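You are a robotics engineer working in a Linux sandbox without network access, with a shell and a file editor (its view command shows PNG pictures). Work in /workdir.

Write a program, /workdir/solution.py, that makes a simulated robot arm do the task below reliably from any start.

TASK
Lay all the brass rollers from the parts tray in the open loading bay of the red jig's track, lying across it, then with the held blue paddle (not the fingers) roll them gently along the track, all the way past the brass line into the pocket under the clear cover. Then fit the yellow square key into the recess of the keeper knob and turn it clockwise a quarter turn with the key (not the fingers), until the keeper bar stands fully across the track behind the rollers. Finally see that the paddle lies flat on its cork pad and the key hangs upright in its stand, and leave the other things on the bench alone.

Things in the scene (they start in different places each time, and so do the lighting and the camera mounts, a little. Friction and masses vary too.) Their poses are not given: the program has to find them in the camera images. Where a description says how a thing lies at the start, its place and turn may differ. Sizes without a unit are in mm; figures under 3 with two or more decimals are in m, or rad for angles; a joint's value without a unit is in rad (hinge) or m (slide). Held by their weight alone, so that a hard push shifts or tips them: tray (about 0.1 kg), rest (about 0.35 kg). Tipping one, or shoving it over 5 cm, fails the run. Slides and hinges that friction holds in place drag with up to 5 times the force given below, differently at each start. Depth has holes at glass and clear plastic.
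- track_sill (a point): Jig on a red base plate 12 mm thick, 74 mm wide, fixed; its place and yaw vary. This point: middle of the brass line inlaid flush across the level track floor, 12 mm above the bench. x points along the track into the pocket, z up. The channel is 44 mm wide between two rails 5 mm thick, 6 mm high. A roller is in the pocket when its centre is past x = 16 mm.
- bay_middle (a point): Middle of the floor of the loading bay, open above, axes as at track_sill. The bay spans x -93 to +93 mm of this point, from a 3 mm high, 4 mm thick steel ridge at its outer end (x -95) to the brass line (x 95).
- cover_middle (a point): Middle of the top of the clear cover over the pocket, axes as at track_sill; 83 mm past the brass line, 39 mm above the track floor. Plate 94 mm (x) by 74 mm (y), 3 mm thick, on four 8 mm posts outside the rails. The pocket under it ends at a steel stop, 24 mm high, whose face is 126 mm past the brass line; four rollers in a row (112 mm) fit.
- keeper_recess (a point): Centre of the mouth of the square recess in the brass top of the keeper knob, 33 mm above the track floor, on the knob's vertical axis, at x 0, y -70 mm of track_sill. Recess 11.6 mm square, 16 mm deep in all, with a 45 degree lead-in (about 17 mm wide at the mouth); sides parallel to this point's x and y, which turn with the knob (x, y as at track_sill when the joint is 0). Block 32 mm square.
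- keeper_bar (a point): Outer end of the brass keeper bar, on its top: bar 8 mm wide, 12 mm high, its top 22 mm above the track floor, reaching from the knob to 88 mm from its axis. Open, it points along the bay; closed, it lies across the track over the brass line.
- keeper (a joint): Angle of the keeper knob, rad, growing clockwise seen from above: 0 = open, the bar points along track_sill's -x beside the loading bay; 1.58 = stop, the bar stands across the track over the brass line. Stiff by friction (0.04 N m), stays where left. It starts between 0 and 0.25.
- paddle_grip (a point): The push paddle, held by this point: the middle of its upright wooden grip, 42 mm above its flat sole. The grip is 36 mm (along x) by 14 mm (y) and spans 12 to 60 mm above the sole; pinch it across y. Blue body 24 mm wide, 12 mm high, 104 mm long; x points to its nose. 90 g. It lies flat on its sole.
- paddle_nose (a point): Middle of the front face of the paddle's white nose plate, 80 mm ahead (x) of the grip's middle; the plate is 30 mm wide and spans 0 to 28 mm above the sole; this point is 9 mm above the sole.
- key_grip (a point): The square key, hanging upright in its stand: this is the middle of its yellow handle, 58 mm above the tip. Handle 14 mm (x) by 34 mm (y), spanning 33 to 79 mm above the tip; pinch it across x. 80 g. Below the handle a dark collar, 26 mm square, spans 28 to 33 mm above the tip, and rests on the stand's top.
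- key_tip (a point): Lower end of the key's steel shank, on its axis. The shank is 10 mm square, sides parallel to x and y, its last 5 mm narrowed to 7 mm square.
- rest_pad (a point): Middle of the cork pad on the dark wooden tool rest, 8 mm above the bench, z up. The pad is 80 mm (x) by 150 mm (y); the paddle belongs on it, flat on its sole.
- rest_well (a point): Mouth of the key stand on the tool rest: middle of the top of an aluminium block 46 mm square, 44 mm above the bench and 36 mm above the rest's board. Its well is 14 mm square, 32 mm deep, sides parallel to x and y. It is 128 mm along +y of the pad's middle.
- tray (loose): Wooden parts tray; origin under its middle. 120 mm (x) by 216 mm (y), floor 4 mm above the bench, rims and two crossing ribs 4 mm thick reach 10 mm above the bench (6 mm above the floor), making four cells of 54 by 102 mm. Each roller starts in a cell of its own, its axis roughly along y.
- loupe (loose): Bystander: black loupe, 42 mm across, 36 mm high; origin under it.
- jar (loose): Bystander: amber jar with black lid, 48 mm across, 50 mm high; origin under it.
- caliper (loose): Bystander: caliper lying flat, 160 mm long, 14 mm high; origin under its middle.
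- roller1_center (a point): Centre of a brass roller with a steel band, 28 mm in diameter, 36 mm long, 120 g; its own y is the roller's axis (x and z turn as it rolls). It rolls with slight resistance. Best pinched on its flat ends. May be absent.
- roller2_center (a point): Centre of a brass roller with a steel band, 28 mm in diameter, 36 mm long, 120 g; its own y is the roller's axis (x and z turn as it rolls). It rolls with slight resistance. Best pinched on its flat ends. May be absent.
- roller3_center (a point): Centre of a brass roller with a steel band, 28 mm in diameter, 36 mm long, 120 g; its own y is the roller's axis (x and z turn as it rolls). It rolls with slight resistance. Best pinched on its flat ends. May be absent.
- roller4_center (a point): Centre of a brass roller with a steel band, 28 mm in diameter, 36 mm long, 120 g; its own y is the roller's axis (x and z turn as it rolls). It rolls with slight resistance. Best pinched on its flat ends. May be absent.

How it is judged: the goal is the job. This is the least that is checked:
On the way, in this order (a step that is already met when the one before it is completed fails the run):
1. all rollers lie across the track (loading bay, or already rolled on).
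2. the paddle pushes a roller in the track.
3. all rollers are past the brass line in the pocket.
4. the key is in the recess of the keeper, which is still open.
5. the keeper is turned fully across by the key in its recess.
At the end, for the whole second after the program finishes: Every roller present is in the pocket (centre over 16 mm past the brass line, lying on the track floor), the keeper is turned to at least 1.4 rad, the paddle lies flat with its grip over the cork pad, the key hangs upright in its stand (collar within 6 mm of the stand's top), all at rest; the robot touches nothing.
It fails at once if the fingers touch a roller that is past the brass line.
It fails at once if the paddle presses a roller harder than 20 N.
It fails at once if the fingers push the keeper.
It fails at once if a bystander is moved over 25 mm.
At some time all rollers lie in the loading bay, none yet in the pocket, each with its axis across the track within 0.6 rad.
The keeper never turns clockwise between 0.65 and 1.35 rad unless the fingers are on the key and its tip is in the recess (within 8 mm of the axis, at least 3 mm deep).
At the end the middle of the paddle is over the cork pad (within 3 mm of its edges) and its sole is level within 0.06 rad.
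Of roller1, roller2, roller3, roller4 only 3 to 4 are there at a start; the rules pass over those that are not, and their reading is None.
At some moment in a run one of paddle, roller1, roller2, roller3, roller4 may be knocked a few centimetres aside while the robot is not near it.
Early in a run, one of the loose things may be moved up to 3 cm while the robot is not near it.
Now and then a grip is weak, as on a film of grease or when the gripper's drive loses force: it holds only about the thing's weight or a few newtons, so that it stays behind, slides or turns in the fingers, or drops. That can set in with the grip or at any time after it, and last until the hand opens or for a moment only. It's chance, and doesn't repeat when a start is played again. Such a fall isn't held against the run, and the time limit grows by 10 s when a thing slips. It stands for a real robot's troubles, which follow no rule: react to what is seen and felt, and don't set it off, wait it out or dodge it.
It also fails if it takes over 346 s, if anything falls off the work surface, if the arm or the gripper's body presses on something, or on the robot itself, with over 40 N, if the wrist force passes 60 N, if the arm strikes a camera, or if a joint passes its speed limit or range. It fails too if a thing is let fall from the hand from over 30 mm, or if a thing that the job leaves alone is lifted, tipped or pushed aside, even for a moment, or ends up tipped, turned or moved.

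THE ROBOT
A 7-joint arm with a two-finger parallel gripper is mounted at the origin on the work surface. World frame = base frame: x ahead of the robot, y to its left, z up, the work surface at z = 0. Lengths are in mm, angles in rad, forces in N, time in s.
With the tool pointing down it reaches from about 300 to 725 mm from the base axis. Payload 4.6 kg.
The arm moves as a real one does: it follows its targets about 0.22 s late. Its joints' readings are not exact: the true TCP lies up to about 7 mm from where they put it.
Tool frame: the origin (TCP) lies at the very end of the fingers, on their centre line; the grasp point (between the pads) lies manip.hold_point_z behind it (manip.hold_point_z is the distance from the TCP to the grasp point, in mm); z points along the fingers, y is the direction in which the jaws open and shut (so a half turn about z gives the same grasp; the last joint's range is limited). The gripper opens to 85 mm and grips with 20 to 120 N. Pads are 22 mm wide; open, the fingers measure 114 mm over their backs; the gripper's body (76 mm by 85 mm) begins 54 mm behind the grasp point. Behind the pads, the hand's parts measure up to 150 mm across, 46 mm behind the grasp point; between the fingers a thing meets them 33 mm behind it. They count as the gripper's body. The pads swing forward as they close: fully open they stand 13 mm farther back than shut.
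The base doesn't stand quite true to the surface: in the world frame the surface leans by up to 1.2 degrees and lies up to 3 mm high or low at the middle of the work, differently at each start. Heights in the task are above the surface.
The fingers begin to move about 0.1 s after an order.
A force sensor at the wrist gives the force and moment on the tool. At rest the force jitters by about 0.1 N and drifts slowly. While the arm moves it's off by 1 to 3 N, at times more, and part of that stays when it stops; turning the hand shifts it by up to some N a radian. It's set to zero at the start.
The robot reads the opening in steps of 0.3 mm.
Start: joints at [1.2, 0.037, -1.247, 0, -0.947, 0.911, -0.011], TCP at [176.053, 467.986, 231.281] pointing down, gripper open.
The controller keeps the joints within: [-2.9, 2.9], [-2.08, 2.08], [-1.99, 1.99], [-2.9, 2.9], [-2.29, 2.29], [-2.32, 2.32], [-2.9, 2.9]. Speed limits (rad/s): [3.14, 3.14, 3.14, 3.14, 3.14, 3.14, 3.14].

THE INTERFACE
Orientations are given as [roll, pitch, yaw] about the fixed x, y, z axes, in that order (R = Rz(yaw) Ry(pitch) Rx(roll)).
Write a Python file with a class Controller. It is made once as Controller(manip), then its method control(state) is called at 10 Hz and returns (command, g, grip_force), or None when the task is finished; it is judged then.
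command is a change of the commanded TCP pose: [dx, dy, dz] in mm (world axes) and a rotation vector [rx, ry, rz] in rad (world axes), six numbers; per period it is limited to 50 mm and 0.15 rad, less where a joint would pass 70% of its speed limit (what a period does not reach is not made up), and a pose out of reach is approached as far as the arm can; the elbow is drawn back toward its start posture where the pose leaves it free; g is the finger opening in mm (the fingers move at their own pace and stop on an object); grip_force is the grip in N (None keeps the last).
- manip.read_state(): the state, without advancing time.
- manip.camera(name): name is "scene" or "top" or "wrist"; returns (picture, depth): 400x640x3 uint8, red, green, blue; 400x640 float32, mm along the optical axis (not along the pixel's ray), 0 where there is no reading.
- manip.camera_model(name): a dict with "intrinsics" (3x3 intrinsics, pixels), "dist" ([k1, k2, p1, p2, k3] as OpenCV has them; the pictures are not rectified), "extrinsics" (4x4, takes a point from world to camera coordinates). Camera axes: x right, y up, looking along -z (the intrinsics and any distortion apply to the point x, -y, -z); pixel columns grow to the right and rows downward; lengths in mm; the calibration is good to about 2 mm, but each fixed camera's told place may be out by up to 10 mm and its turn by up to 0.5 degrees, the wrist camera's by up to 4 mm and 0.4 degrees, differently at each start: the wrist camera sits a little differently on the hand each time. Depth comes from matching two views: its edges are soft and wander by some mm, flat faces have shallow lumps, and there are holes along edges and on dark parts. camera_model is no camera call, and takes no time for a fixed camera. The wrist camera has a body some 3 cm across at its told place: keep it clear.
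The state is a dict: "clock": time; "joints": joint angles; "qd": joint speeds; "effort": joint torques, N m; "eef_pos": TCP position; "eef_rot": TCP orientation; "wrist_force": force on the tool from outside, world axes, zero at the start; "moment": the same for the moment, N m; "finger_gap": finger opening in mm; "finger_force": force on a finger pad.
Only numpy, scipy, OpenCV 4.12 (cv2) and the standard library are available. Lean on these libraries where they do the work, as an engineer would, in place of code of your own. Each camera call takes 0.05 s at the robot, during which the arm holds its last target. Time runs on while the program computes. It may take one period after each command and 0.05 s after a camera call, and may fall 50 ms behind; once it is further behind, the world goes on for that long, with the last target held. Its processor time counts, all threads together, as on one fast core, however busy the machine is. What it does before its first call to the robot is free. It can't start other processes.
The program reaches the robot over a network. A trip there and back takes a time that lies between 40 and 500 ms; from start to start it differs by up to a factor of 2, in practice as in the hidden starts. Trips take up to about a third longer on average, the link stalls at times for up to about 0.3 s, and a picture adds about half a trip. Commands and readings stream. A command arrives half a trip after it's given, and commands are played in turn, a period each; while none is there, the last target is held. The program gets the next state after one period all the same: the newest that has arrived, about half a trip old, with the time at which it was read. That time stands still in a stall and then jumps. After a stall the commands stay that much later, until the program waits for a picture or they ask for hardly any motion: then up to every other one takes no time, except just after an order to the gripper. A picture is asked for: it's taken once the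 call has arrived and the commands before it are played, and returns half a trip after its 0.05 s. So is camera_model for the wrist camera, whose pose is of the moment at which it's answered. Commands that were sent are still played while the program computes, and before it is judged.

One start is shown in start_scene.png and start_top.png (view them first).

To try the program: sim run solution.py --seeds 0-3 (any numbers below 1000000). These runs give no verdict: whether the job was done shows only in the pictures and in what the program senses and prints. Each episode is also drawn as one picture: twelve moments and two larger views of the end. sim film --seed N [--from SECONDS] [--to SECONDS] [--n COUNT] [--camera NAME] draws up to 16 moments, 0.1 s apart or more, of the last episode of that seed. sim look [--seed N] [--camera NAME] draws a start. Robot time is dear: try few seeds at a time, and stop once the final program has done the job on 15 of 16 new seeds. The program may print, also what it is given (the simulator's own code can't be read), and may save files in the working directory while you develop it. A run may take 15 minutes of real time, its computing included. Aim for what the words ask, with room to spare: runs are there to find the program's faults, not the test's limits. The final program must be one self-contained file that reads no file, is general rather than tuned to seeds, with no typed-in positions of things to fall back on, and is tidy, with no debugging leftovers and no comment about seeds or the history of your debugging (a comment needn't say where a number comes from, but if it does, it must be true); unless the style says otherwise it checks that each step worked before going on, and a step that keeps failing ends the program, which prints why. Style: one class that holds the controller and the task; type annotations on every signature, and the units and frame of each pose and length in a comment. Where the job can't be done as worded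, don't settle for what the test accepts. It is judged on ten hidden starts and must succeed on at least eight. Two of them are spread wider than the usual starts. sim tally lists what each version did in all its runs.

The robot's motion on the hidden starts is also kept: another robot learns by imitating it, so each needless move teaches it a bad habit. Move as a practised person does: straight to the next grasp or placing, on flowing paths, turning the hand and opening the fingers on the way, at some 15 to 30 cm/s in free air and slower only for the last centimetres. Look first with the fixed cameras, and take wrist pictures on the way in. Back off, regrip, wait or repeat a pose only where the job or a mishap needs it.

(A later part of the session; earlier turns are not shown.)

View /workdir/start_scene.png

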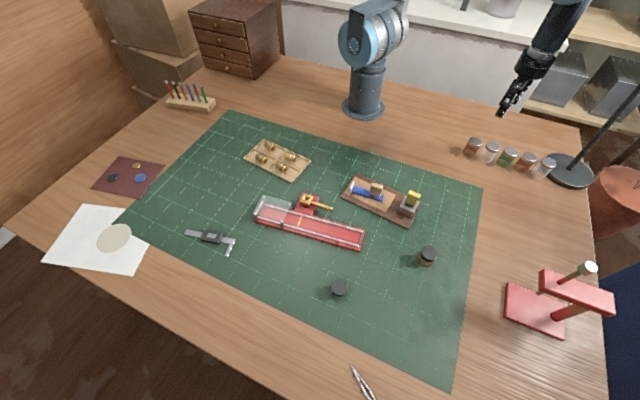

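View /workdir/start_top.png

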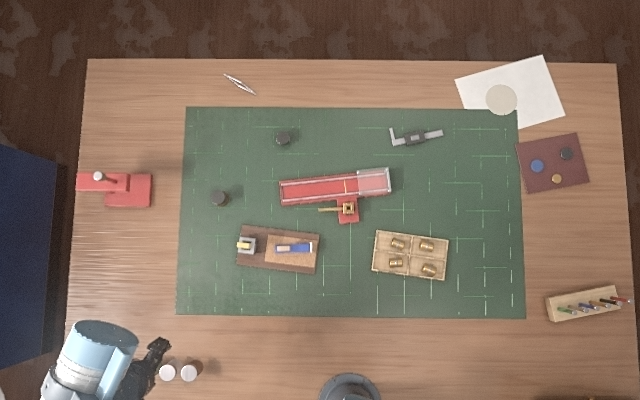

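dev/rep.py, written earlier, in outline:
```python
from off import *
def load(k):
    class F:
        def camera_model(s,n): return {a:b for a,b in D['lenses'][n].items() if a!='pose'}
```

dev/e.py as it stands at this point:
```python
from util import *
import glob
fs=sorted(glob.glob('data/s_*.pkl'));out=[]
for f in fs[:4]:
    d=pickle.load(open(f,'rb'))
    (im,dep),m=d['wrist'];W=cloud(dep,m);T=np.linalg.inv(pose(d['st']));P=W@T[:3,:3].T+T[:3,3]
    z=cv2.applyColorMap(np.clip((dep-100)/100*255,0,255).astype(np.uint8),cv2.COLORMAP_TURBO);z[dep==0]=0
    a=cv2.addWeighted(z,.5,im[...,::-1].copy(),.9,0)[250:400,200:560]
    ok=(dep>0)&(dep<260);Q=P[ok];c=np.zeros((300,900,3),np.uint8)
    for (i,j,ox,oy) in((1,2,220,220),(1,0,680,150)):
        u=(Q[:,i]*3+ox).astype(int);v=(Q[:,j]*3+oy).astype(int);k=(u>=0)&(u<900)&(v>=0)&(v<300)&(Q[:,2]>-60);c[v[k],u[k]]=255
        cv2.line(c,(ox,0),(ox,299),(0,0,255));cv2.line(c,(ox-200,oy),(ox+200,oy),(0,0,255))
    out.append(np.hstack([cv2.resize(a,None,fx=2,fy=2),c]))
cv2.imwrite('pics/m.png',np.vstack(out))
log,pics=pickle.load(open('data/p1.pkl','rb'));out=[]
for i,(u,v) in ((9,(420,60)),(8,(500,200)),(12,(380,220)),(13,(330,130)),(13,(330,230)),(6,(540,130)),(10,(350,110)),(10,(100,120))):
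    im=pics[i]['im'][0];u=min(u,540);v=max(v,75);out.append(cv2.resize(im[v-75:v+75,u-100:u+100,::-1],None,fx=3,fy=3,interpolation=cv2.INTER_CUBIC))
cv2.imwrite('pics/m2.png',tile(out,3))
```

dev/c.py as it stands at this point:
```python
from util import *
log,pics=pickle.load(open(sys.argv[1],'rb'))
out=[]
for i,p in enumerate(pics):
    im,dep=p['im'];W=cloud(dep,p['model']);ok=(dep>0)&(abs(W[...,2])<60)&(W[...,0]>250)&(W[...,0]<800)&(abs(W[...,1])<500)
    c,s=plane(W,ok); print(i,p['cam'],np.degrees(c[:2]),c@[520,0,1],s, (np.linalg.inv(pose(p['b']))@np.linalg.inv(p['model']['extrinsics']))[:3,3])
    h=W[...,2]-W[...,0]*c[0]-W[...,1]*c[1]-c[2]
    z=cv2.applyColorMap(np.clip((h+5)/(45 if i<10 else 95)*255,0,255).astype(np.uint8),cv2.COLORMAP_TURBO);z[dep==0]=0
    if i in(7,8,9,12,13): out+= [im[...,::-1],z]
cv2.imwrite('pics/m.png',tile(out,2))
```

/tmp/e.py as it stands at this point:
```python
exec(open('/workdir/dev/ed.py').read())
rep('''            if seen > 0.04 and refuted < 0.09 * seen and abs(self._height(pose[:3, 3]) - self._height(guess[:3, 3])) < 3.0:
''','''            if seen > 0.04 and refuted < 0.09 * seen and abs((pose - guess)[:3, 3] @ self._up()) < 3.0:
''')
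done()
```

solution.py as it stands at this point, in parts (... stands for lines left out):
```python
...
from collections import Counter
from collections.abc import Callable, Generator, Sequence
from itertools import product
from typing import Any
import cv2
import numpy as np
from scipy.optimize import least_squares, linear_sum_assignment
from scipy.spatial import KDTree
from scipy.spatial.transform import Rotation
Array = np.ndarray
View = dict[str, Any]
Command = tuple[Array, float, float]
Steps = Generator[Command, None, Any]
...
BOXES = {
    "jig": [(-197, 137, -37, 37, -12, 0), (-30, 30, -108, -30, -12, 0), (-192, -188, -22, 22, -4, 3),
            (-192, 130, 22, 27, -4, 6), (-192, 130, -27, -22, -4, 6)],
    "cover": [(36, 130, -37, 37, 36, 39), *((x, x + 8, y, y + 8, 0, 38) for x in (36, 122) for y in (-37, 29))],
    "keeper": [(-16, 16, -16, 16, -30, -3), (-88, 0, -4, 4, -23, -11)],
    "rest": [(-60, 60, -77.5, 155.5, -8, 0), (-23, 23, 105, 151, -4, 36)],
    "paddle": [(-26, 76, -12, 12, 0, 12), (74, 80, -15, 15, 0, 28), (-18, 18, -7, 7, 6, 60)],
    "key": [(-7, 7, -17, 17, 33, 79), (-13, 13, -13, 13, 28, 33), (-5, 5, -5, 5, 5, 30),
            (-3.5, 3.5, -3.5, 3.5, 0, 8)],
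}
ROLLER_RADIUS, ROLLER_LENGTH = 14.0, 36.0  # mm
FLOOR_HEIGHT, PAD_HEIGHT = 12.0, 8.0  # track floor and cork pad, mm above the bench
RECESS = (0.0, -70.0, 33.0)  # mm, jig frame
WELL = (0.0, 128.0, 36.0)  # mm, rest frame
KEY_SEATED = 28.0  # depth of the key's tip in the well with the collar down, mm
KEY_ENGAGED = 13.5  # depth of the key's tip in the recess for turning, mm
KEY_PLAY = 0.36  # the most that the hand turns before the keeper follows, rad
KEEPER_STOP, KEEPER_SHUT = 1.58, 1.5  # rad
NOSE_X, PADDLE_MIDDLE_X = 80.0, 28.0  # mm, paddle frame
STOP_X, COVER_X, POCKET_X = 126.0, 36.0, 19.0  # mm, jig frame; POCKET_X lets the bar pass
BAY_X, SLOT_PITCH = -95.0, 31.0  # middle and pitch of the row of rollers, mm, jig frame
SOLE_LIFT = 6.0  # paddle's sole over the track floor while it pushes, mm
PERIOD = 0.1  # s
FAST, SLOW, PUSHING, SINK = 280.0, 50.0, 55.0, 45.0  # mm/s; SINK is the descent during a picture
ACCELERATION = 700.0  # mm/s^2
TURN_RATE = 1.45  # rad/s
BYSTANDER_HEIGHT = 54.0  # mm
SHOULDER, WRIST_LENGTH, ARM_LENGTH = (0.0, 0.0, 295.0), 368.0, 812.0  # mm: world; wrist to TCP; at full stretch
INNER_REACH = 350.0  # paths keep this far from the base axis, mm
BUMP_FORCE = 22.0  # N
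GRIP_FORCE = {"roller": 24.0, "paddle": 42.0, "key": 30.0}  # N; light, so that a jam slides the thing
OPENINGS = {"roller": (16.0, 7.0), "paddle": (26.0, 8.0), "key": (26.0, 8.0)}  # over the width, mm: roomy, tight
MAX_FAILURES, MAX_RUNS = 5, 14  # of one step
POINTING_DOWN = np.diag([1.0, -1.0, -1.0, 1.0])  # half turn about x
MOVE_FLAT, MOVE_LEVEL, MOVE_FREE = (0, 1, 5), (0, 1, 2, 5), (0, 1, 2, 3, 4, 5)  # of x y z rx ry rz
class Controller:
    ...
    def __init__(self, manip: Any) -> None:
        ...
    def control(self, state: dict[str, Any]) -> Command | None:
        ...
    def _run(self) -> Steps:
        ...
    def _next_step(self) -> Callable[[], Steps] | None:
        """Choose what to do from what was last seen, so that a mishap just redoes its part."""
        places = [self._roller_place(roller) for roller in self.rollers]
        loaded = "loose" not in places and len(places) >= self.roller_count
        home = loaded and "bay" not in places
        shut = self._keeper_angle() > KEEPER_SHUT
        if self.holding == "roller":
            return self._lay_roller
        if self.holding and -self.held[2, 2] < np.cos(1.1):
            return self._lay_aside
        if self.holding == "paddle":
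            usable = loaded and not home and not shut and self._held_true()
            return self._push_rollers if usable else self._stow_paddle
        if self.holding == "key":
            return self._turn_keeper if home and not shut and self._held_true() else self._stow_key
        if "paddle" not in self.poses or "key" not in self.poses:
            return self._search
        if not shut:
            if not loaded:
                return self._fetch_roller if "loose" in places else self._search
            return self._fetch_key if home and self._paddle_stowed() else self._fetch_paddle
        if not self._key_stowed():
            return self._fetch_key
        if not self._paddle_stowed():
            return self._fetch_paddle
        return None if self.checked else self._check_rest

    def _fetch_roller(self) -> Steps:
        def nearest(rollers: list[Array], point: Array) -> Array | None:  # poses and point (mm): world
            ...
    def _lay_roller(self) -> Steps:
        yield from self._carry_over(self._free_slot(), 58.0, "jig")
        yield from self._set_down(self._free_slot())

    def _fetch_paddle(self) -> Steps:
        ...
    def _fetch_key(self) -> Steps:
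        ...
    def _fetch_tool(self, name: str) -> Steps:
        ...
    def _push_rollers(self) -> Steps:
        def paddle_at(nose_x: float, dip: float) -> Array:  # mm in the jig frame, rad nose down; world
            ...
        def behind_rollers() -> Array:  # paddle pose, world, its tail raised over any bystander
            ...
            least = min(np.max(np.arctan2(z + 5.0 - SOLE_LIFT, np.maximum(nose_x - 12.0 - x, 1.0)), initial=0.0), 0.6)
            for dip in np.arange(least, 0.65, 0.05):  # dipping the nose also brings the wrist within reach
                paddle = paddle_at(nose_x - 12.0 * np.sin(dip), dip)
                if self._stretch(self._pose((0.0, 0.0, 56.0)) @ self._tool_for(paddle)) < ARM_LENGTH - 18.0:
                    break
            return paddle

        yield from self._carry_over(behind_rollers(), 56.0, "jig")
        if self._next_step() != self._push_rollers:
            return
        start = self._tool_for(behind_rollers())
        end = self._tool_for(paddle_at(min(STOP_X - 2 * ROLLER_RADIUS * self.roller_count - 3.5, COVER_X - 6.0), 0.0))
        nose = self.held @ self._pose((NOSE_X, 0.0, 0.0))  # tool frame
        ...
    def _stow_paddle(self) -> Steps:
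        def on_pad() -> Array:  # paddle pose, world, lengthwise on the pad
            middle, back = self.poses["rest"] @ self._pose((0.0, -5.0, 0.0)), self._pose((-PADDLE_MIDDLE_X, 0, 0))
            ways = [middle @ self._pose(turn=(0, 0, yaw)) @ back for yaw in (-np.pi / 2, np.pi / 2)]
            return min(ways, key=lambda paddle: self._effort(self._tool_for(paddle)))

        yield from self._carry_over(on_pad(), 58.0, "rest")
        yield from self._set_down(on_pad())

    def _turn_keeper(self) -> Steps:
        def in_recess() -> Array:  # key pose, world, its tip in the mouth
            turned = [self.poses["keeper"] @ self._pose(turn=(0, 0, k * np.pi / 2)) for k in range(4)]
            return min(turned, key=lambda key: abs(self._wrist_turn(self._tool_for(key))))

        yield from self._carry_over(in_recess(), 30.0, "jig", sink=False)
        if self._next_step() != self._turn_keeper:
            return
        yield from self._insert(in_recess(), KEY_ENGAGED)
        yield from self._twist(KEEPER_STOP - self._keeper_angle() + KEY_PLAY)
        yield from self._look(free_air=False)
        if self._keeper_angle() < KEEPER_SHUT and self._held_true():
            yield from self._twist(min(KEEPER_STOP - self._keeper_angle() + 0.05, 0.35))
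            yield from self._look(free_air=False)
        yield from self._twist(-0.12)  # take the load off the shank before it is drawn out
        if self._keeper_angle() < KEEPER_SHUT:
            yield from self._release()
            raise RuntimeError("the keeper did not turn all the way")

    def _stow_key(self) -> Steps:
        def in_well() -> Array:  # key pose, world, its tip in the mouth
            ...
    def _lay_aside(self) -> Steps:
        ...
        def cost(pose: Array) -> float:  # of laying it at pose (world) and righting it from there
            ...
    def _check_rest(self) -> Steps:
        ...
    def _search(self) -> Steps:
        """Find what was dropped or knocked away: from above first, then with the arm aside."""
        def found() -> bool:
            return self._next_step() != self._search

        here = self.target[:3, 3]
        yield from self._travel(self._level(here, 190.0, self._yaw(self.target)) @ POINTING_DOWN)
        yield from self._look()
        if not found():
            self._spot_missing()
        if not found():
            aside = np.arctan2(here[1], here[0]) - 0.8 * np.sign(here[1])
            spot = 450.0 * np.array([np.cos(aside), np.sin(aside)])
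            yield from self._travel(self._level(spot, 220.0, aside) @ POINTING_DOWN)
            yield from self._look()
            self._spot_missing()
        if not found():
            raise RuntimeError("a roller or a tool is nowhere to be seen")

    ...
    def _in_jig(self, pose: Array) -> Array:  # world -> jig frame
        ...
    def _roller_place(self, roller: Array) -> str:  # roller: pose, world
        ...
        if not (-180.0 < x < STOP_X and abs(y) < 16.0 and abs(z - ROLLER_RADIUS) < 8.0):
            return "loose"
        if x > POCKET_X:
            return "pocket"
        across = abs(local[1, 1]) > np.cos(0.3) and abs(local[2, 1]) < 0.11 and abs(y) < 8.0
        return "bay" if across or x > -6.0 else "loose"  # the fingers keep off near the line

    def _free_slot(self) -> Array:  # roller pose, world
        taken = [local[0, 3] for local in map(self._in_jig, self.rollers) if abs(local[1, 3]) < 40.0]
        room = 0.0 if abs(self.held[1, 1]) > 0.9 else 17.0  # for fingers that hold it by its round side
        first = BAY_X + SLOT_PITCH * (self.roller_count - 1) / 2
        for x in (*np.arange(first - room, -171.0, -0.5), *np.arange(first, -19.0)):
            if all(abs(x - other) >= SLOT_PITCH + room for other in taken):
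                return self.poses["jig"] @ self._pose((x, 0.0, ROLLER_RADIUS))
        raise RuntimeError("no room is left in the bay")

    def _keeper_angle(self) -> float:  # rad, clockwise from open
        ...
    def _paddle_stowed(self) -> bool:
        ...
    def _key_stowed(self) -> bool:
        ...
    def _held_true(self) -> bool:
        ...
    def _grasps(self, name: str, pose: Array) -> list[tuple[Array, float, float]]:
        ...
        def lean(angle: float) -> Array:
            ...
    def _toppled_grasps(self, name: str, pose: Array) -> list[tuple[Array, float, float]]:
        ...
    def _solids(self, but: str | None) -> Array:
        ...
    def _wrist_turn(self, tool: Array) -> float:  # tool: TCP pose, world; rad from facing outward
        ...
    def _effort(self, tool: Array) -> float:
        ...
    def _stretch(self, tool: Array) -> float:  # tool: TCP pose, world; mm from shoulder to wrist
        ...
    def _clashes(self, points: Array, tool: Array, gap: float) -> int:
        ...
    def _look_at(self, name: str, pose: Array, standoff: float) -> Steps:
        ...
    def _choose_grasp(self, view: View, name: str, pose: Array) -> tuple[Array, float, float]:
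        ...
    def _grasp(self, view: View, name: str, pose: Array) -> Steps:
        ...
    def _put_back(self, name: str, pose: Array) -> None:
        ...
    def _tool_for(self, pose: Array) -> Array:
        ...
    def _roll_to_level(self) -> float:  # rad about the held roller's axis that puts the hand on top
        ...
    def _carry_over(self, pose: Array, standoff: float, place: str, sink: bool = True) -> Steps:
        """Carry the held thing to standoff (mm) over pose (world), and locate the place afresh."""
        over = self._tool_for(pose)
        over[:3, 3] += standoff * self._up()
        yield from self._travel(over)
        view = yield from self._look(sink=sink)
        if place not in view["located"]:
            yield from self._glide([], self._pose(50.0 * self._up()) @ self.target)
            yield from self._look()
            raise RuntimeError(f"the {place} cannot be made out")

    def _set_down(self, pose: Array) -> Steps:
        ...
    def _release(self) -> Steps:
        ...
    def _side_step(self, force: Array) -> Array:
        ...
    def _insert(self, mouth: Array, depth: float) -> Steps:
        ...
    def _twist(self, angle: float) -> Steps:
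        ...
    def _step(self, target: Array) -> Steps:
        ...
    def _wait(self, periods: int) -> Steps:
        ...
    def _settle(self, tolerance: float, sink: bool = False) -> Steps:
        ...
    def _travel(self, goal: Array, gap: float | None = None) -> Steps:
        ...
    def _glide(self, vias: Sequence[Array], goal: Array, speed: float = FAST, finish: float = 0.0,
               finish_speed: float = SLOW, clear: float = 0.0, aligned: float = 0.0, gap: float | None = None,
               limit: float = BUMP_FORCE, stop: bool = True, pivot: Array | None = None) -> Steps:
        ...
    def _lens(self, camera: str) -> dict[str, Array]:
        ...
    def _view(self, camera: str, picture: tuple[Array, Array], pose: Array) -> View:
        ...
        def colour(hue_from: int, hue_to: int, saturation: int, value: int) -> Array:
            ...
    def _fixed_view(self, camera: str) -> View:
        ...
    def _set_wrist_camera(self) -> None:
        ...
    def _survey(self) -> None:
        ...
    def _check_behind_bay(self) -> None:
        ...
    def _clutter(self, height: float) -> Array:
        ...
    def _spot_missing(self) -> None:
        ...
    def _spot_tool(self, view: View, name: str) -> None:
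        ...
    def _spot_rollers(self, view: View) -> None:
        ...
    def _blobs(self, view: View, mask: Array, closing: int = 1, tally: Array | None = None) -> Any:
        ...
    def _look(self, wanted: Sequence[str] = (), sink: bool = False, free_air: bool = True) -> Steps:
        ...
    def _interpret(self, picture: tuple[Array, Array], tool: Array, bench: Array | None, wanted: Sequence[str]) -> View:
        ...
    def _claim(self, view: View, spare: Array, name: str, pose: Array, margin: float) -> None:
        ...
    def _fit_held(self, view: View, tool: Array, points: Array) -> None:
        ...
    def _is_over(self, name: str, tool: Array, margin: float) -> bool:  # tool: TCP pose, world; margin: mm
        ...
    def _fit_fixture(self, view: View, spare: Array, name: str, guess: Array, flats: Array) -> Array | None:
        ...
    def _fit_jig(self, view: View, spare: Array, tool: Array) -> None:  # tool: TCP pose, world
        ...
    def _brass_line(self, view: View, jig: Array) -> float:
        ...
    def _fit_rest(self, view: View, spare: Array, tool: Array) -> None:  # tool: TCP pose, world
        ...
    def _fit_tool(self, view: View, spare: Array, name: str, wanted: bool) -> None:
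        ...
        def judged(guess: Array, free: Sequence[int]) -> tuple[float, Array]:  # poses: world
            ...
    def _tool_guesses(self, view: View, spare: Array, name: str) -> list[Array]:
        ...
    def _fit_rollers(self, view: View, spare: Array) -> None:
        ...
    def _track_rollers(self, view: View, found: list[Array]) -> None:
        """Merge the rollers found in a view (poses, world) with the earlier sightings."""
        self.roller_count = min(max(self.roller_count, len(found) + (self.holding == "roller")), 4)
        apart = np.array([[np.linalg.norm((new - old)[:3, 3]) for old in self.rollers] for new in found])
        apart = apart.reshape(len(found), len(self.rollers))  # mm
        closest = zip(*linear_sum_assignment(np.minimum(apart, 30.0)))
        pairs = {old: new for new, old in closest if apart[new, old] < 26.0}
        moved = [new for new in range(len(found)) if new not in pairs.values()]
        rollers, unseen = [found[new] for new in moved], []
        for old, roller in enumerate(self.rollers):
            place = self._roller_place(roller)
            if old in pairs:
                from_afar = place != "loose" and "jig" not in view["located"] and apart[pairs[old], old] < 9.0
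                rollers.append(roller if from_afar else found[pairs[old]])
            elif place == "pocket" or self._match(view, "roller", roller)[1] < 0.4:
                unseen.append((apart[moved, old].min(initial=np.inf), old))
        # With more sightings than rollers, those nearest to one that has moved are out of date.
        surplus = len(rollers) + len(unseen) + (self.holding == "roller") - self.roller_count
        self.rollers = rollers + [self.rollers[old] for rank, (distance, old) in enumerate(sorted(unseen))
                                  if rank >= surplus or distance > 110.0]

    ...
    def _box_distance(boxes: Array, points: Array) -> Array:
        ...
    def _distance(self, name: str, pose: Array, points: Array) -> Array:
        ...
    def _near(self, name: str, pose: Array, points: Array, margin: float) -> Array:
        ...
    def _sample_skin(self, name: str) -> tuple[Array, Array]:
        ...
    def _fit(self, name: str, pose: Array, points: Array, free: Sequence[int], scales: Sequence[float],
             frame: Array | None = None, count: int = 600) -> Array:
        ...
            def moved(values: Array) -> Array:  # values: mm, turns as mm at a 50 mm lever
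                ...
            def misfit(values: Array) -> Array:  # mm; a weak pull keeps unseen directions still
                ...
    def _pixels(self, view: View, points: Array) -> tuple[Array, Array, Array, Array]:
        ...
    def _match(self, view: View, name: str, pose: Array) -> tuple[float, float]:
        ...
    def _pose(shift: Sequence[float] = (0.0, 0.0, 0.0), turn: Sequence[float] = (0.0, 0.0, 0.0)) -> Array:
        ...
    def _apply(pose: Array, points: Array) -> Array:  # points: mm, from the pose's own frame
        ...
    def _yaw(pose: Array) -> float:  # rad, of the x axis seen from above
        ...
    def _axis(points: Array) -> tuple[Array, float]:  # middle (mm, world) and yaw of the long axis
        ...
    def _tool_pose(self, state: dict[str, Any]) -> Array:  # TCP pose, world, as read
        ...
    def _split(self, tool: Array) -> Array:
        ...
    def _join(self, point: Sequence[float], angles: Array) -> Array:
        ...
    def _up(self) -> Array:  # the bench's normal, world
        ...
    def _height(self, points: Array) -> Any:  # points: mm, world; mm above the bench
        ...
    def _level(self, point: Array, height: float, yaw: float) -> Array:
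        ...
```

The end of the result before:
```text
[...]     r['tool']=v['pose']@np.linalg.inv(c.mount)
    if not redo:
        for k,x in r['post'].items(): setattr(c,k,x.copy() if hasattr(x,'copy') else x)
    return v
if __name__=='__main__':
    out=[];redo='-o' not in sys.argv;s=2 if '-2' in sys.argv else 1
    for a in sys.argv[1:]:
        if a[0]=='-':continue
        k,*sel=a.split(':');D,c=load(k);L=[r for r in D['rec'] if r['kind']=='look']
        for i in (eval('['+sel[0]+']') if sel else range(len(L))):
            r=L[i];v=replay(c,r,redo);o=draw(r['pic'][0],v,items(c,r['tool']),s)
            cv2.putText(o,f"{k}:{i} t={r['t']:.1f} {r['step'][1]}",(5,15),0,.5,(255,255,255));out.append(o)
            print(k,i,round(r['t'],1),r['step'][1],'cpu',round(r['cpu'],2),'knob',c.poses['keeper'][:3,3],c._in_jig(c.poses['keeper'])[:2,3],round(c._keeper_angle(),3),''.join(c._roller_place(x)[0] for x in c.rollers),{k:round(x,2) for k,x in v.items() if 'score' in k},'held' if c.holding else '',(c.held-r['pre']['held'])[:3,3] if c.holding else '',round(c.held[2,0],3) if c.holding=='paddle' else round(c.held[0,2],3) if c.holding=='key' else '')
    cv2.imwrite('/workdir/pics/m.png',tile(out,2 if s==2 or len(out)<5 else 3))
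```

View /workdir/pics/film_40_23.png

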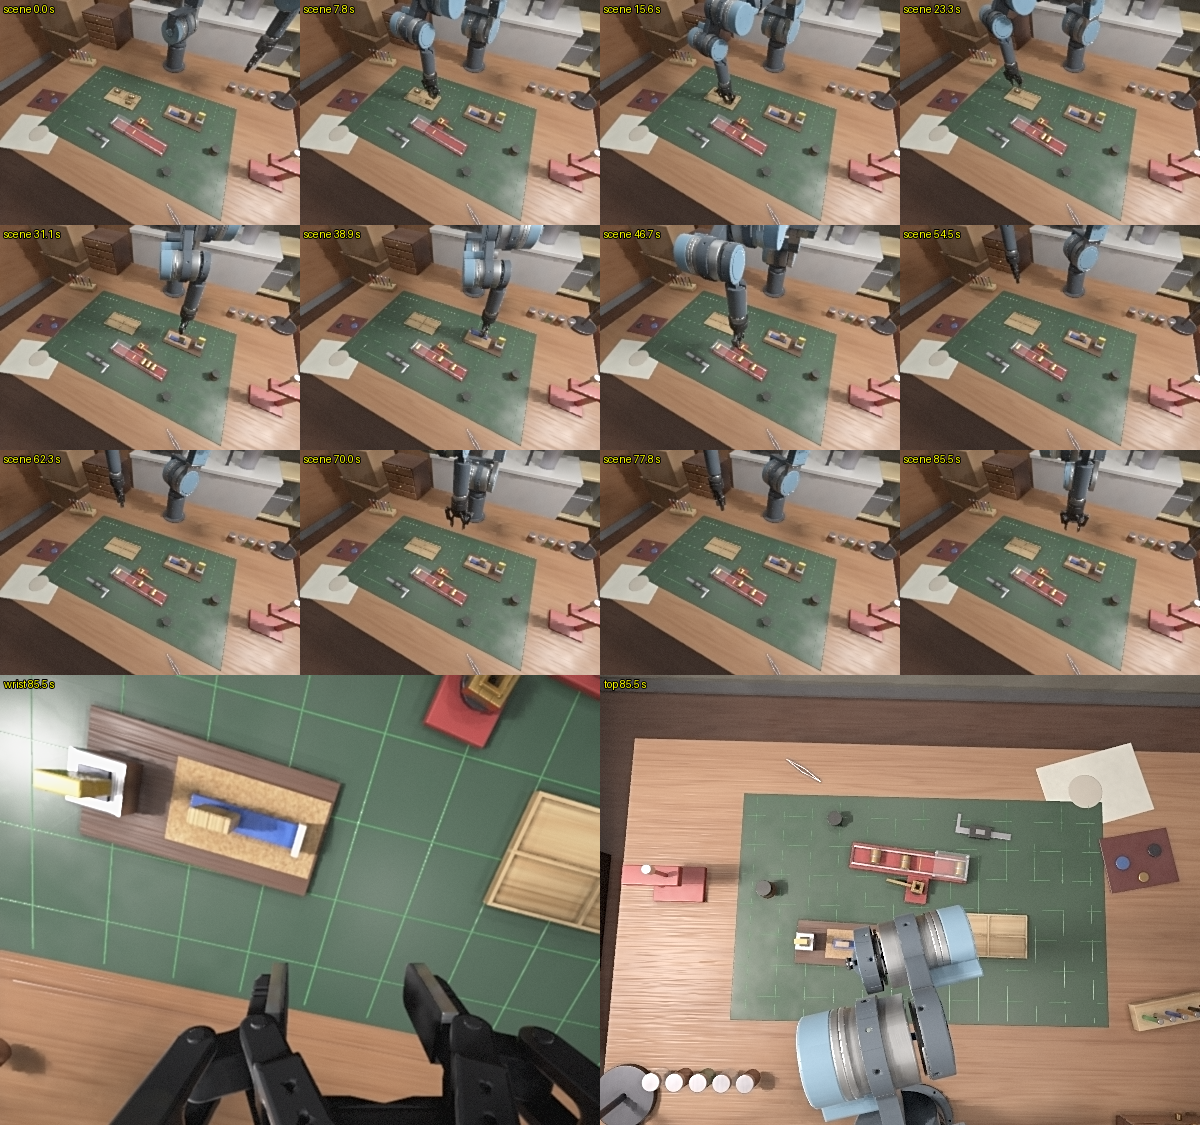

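```bash
cd /workdir && python3 dev/rep.py 4800:5,7,8,9,10,11,12,13,14 -o
```

View /workdir/pics/m.png

```text
4800 5 27.8 lay_roller cpu 0.08 knob [627.18  15.2   52.37] [  0. -70.] 0.14 bb {} held [-0.24 -0.    1.31] 
4800 7 36.3 push_rollers cpu 0.06 knob [627.67  16.18  51.59] [ -0. -70.] 0.14 bb {} held [ 0.45 -0.    0.76] -0.001
4800 8 38.9 stow_paddle cpu 0.05 knob [627.63  16.12  53.71] [  0. -70.] 0.14 bb {} held [-0.1   0.   -0.15] -0.0
4800 9 42.2 search cpu 0.07 knob [627.58  16.12  53.68] [ -0. -70.] 0.14 b {}   
4800 10 45.5 fetch_roller cpu 0.06 knob [626.32  16.21  52.6 ] [  0. -70.] 0.152 bb {}   
4800 11 47.4 search cpu 0.06 knob [627.61  16.31  52.76] [  0. -70.] 0.155 bb {}   
4800 12 51.5 search cpu 0.06 knob [627.76  16.69  51.87] [ -0. -70.] 0.155 bb {}   
4800 13 53.7 search cpu 0.02 knob [627.76  16.69  52.31] [  0. -70.] 0.155 bb {}   
4800 14 57.4 search cpu 0.02 knob [627.63  16.51  55.02] [  0. -70.] 0.155 bb {}
```

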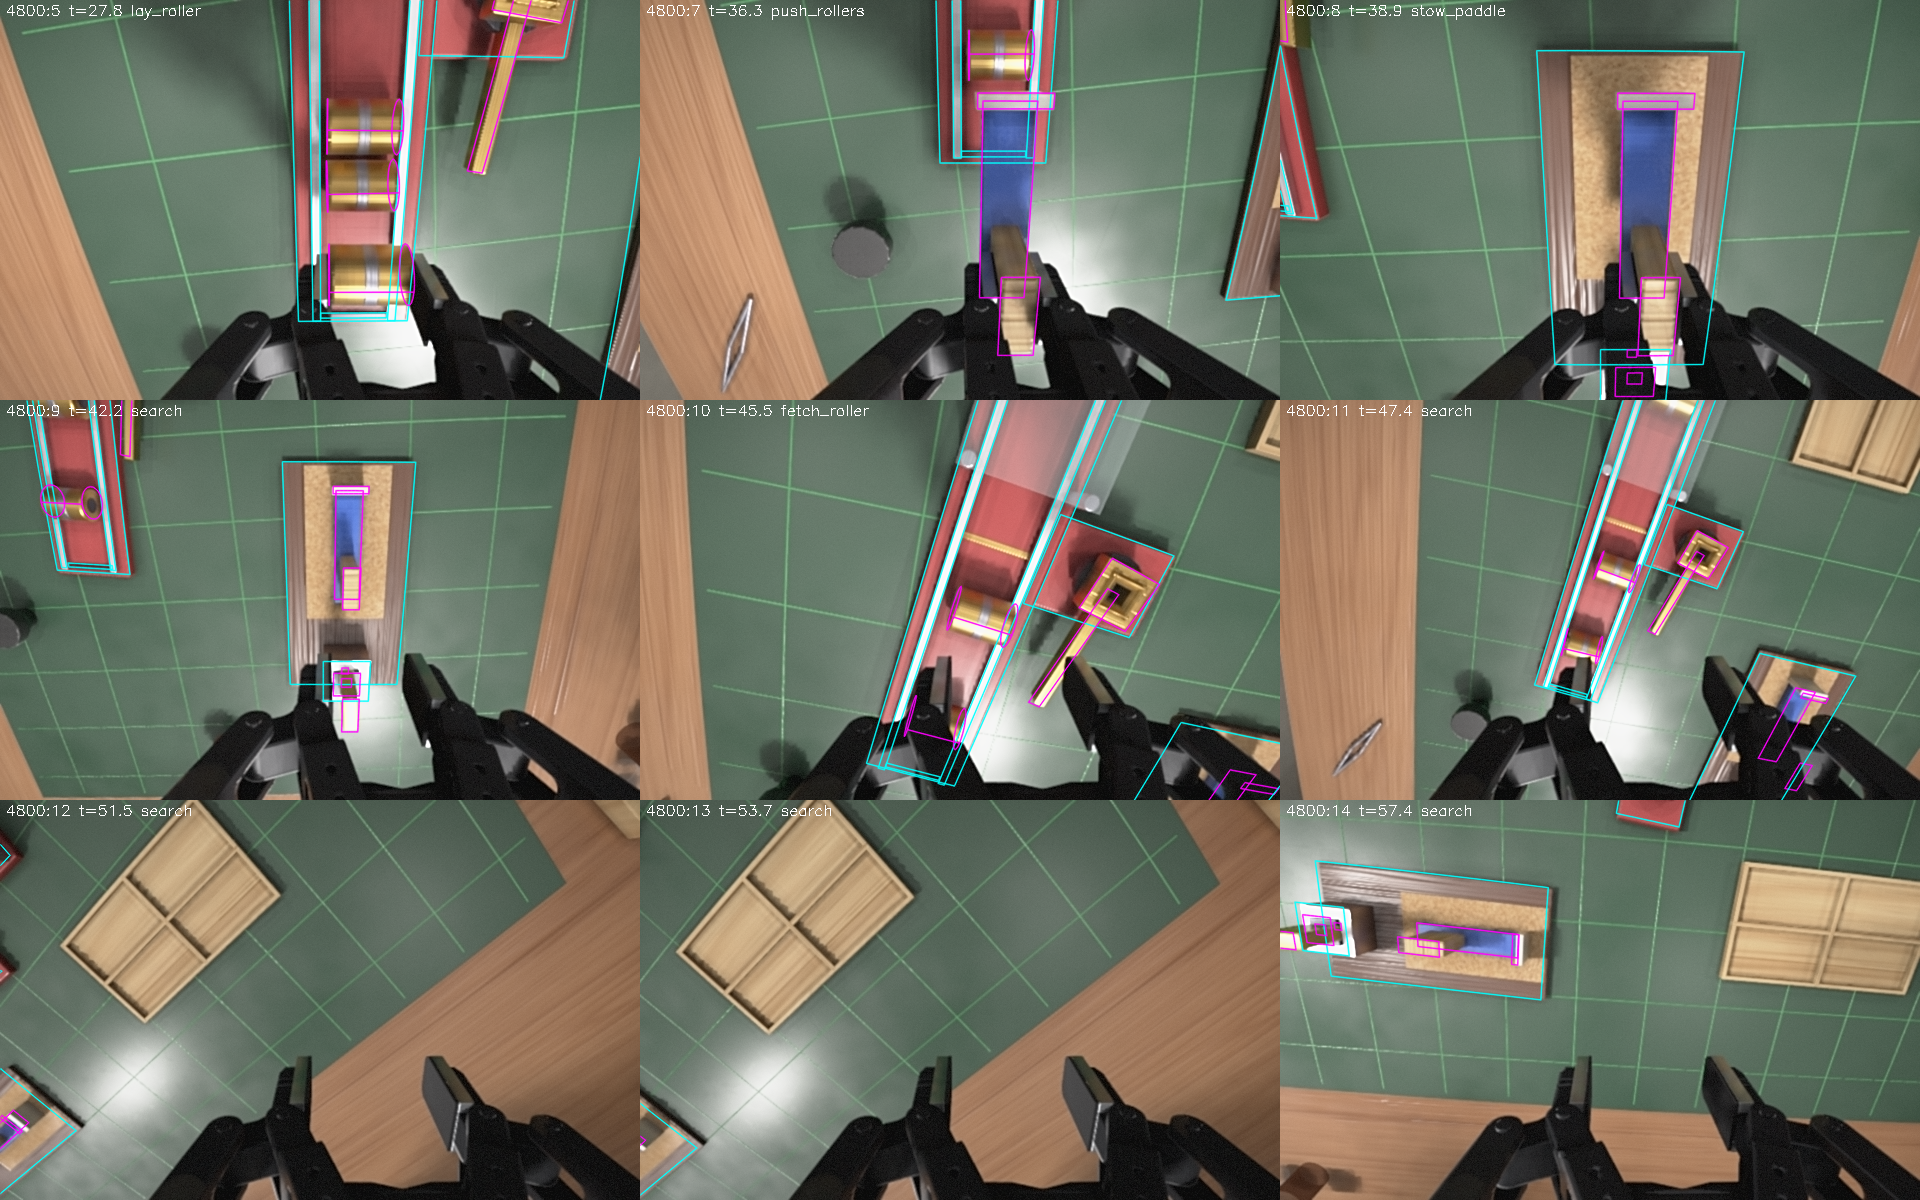

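```bash
cd /workdir && cat > dev/pocket.py <<'EOF'
from rep import *
import glob,sys
out=[]
for d in sorted(glob.glob('/workdir/data/r_*')):
    k=d.split('_')[-1];D,c=load(k);L=[r for r in D['rec'] if r['kind']=='look']
    for i,r in enumerate(L):
        if r['step'][1]!='turn_keeper' or 'carry_over' not in r['step']: continue
        v=replay(c,r)
        along=np.arange(0.,126,1.0); ys=np.array([-14,-11,-8,8,11,14.])
        P=c._apply(c.poses['jig'],np.array([(x,y,14.) for y in ys for x in along]))
        rows,cols,dep,ins=c._pixels(v,P)
        R,G,B=v['rgb'][rows,cols].astype(float).T
        print(k,i,c.roller_count,ins.all(),end=' ')
        if ins.all():
            q=((G-B)/(np.abs(R-G)+8)).reshape(len(ys),-1)
            red=(R-G>2.5*(G-B)+10).reshape(len(ys),-1)
            print((red.mean(0)<.5).sum(),''.join(str(int(min(9,max(0,x*5)))) for x in np.median(q,0)[::2]))
        o=r['pic'][0][...,::-1].copy(); o[rows,cols]=(255,0,0); out.append(o)
cv2.imwrite('/workdir/pics/m.png',tile(out[:12],3))
EOF
cd dev && python3 pocket.py
```

View /workdir/pics/m.png

```text
3861 22 3 True 91 410000000000000001369999655443221359999655543322479998555544300
5787 13 4 True 116 310000123566666655443334555555543322344555555543223345665555555
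6419 14 3 True 94 510000000000000123798986654332234798987654333334899986655431000
6419 17 3 True 93 510000000000000123698987554332224798987654333234799976655441000
6419 23 3 True 93 410000000000000123699987654332234798987654333234899986655441000
6565 11 3 True 91 510000000000000012489998665543334699997665433335999987655553000
7101 11 3 True 95 410000000000000012357997655433223456998655543200001245799765554
7668 14 3 True 91 510000000000000123699997665433345899987655433345899976655541000
7688 11 3 True 94 410000000000000124999965544332346999765544322346996555444200000
8014 16 4 True 116 510000135799999876554456799776654333334566666554333345666666665
8228 13 4 True 120 520012358999776655445569998765543335579998766543355799997766552
```

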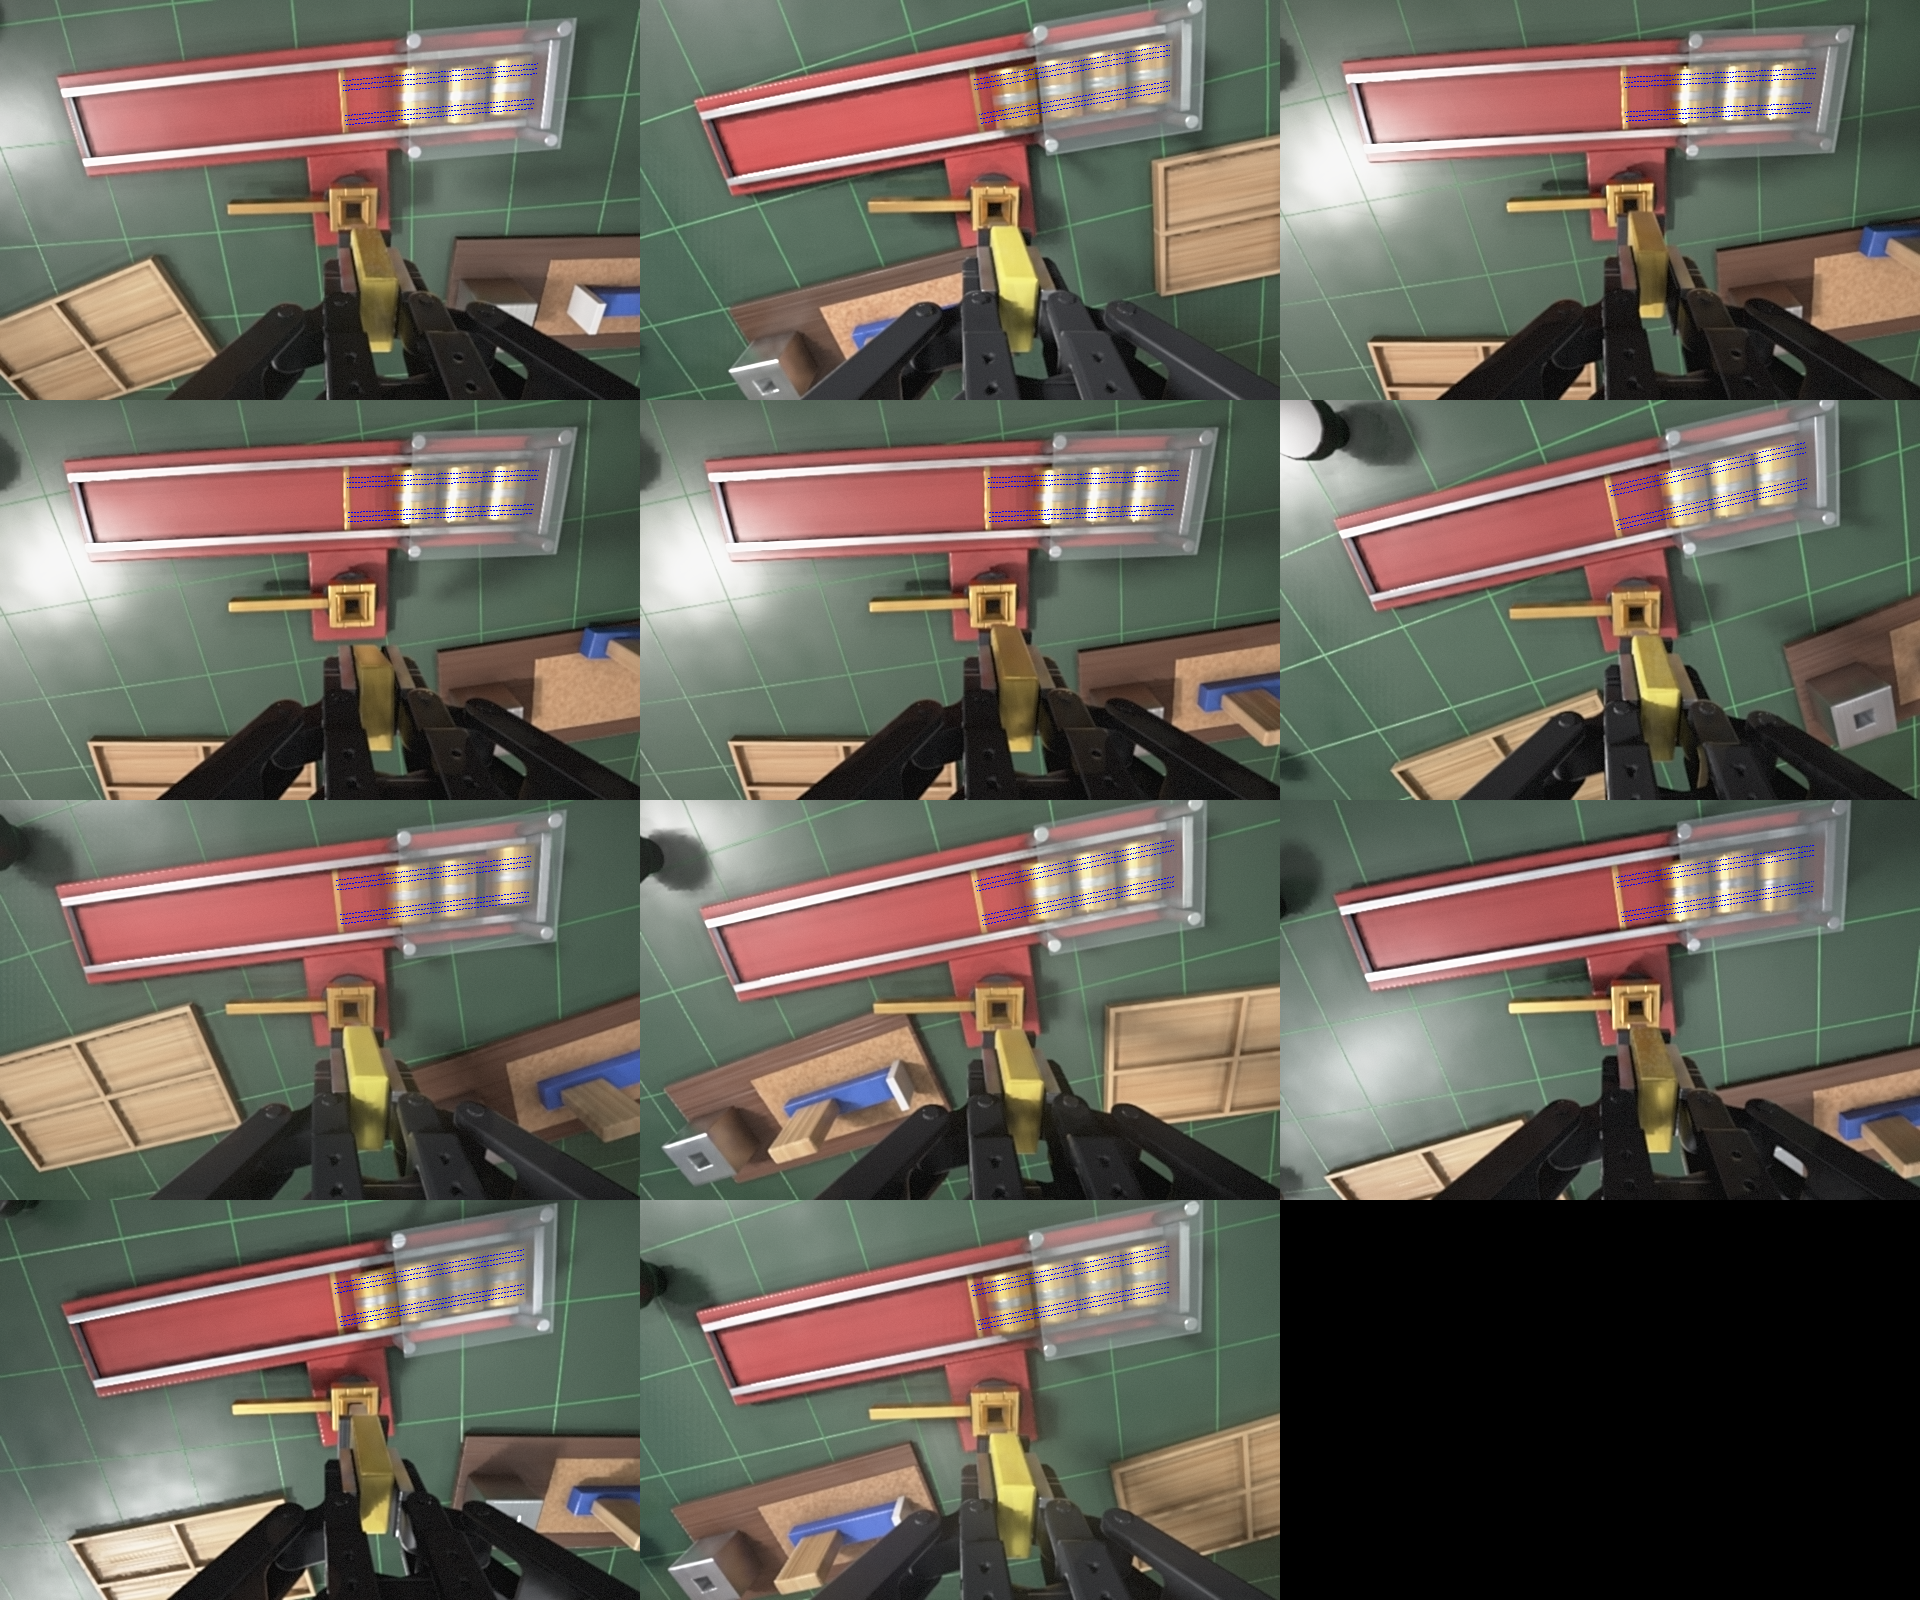

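```bash
cd /workdir && cat > /tmp/e.py <<'EOF'
exec(open('/workdir/dev/ed.py').read())
rep('''        yield from self._carry_over(in_recess(), 30.0, "jig", sink=False)
        if self._next_step() != self._turn_keeper:
            return
''','''        view = yield from self._carry_over(in_recess(), 30.0, "jig", sink=False)
        if self._next_step() != self._turn_keeper:
            return
        self.rollers = self.rollers[:self._count_pocket(view)]
        if len(self.rollers) < self.roller_count:
            raise RuntimeError("a roller is missing from the pocket")
''')
rep('''            raise RuntimeError(f"the {place} cannot be made out")
''','''            raise RuntimeError(f"the {place} cannot be made out")
        return view
''')
rep('''                unseen.append((apart[moved, old].min(initial=np.inf), old))
''','''                unseen.append((apart[moved, old].min(initial=np.inf), roller))
            elif place == "bay":
                unseen.append((0.0, self._rolled_on(view, roller)))
''')
rep('''        self.rollers = rollers + [self.rollers[old] for rank, (distance, old) in enumerate(sorted(unseen))
                                  if rank >= surplus or distance > 110.0]
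''','''        unseen.sort(key=lambda sighting: sighting[0])
        self.rollers = rollers + [roller for rank, (distance, roller) in enumerate(unseen)
                                  if rank >= surplus or distance > 110.0]

    def _rolled_on(self, view: View, roller: Array) -> Array:
        """Pose (world) for a roller gone from its pose (world) in the bay: on down the track, out of sight."""
        for x in np.arange(self._in_jig(roller)[0, 3], STOP_X - ROLLER_RADIUS, ROLLER_RADIUS):
            roller = self.poses["jig"] @ self._pose((x, 0.0, ROLLER_RADIUS))
            if max(self._match(view, "roller", roller)) < 0.1:
                break
        return roller

    def _count_pocket(self, view: View) -> int:
        """The most rollers that can lie in the pocket, from how much of its red floor they hide."""
        along = np.arange(0.0, STOP_X)  # mm, jig frame
        lines = np.array([(x, y, ROLLER_RADIUS) for y in (-14, -11, -8, 8, 11, 14) for x in along])
        rows, columns, _, inside = self._pixels(view, self._apply(self.poses["jig"], lines))
        red, green, blue = view["rgb"][rows, columns].astype(float).T
        floor = np.zeros(len(lines))
        floor[inside] = red - green > 2.5 * (green - blue) + 10.0
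        hidden = np.sum(floor.reshape(-1, len(along)).mean(axis=0) < 0.5)  # mm
        return int((hidden + 8.0) // (2 * ROLLER_RADIUS))
''')
done()
EOF
python3 /tmp/e.py; python3 dev/rep.py 4800:7,9,10; cd dev; cat > /tmp/c.py <<'EOF'
from rep import *
import glob
for d in sorted(glob.glob('/workdir/data/r_*')):
    k=d.split('_')[-1];D,c=load(k);L=[r for r in D['rec'] if r['kind']=='look']
    for i,r in enumerate(L):
        v=replay(c,r)
        a=sorted(c._roller_place(x) for x in c.rollers); b=sorted(c._roller_place(x) for x in r['post']['rollers'])
        if a!=b: print(k,i,r['step'][1],a,b,[round(c._in_jig(x)[0,3]) for x in c.rollers])
        if r['step'][1]=='turn_keeper' and 'carry_over' in r['step']: print(k,c.roller_count,c._count_pocket(v))
EOF
PYTHONPATH=. python3 /tmp/c.py
```

```text
4800 7 36.3 push_rollers cpu 0.06 knob [627.67  16.18  51.59] [ -0. -70.] 0.14 bbb {} held [ 0.45 -0.    0.76] -0.001
4800 9 42.2 search cpu 0.07 knob [627.58  16.12  53.68] [ -0. -70.] 0.14 bb {}   
4800 10 45.5 fetch_roller cpu 0.06 knob [626.32  16.21  52.6 ] [  0. -70.] 0.152 bb {}   
Traceback (most recent call last):
  File "/tmp/c.py", line 1, in <module>
    from rep import *
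  File "/workdir/dev/rep.py", line 1, in <module>
    from off import *
  File "/workdir/dev/off.py", line 2, in <module>
    from util import *
  File "/workdir/dev/util.py", line 1, in <module>
    import pickle,numpy as np,cv2,sys
ModuleNotFoundError: No module named 'cv2'
```

```bash
cd /workdir && cat > /tmp/e.py <<'EOF'
exec(open('/workdir/dev/ed.py').read())
rep('''        places = [self._roller_place(roller) for roller in self.rollers]
        loaded = "loose" not in places and len(places) >= self.roller_count
        home''','''        places, loaded = [self._roller_place(roller) for roller in self.rollers], self._loaded()
        home''')
rep('''    def _free_slot(self)''','''    def _loaded(self) -> bool:
        return len(self.rollers) >= self.roller_count and "loose" not in map(self._roller_place, self.rollers)

    def _free_slot(self)''')
rep('''            elif place == "bay":
''','''            elif self._loaded():
''')
rep('''"""Find what was dropped or knocked away: from above first, then with the arm aside."""''','''"""Find what was dropped or knocked away: from above, then with the arm aside, then under the cover."""''')
rep('''        if not found():
            raise RuntimeError("a roller or a tool''','''        if not found() and len(self.rollers) < self.roller_count:
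            beside = self._pose((10.0, -60.0, 120.0), (0, 0, np.pi / 2)) @ POINTING_DOWN  # TCP pose, jig frame
            yield from self._travel(self.poses["jig"] @ beside)
            view = yield from self._look()
            unknown = self._count_pocket(view) - list(map(self._roller_place, self.rollers)).count("pocket")
            for _ in range(min(unknown, self.roller_count - len(self.rollers))):
                self.rollers.append(self.poses["jig"] @ self._pose((STOP_X - ROLLER_RADIUS, 0.0, ROLLER_RADIUS)))
        if not found():
            raise RuntimeError("a roller or a tool''')
done()
EOF
python3 /tmp/e.py; cd dev; cp /tmp/c.py c.py; python3 c.py
```

```text
3861 11 stow_paddle ['bay', 'bay', 'bay'] ['bay', 'bay', 'loose'] [-85, -40, -116]
3861 3 3
4639 17 fetch_key ['pocket', 'pocket', 'pocket', 'pocket'] ['pocket', 'pocket', 'pocket'] [26, 53, 81, 109]
4800 7 push_rollers ['bay', 'bay', 'bay'] ['bay', 'bay'] [-128, -83, -65]
5787 4 4
6419 3 3
6419 3 3
6419 3 3
6565 3 3
7101 3 3
7668 3 3
7688 3 3
8014 4 4
8228 4 4
```

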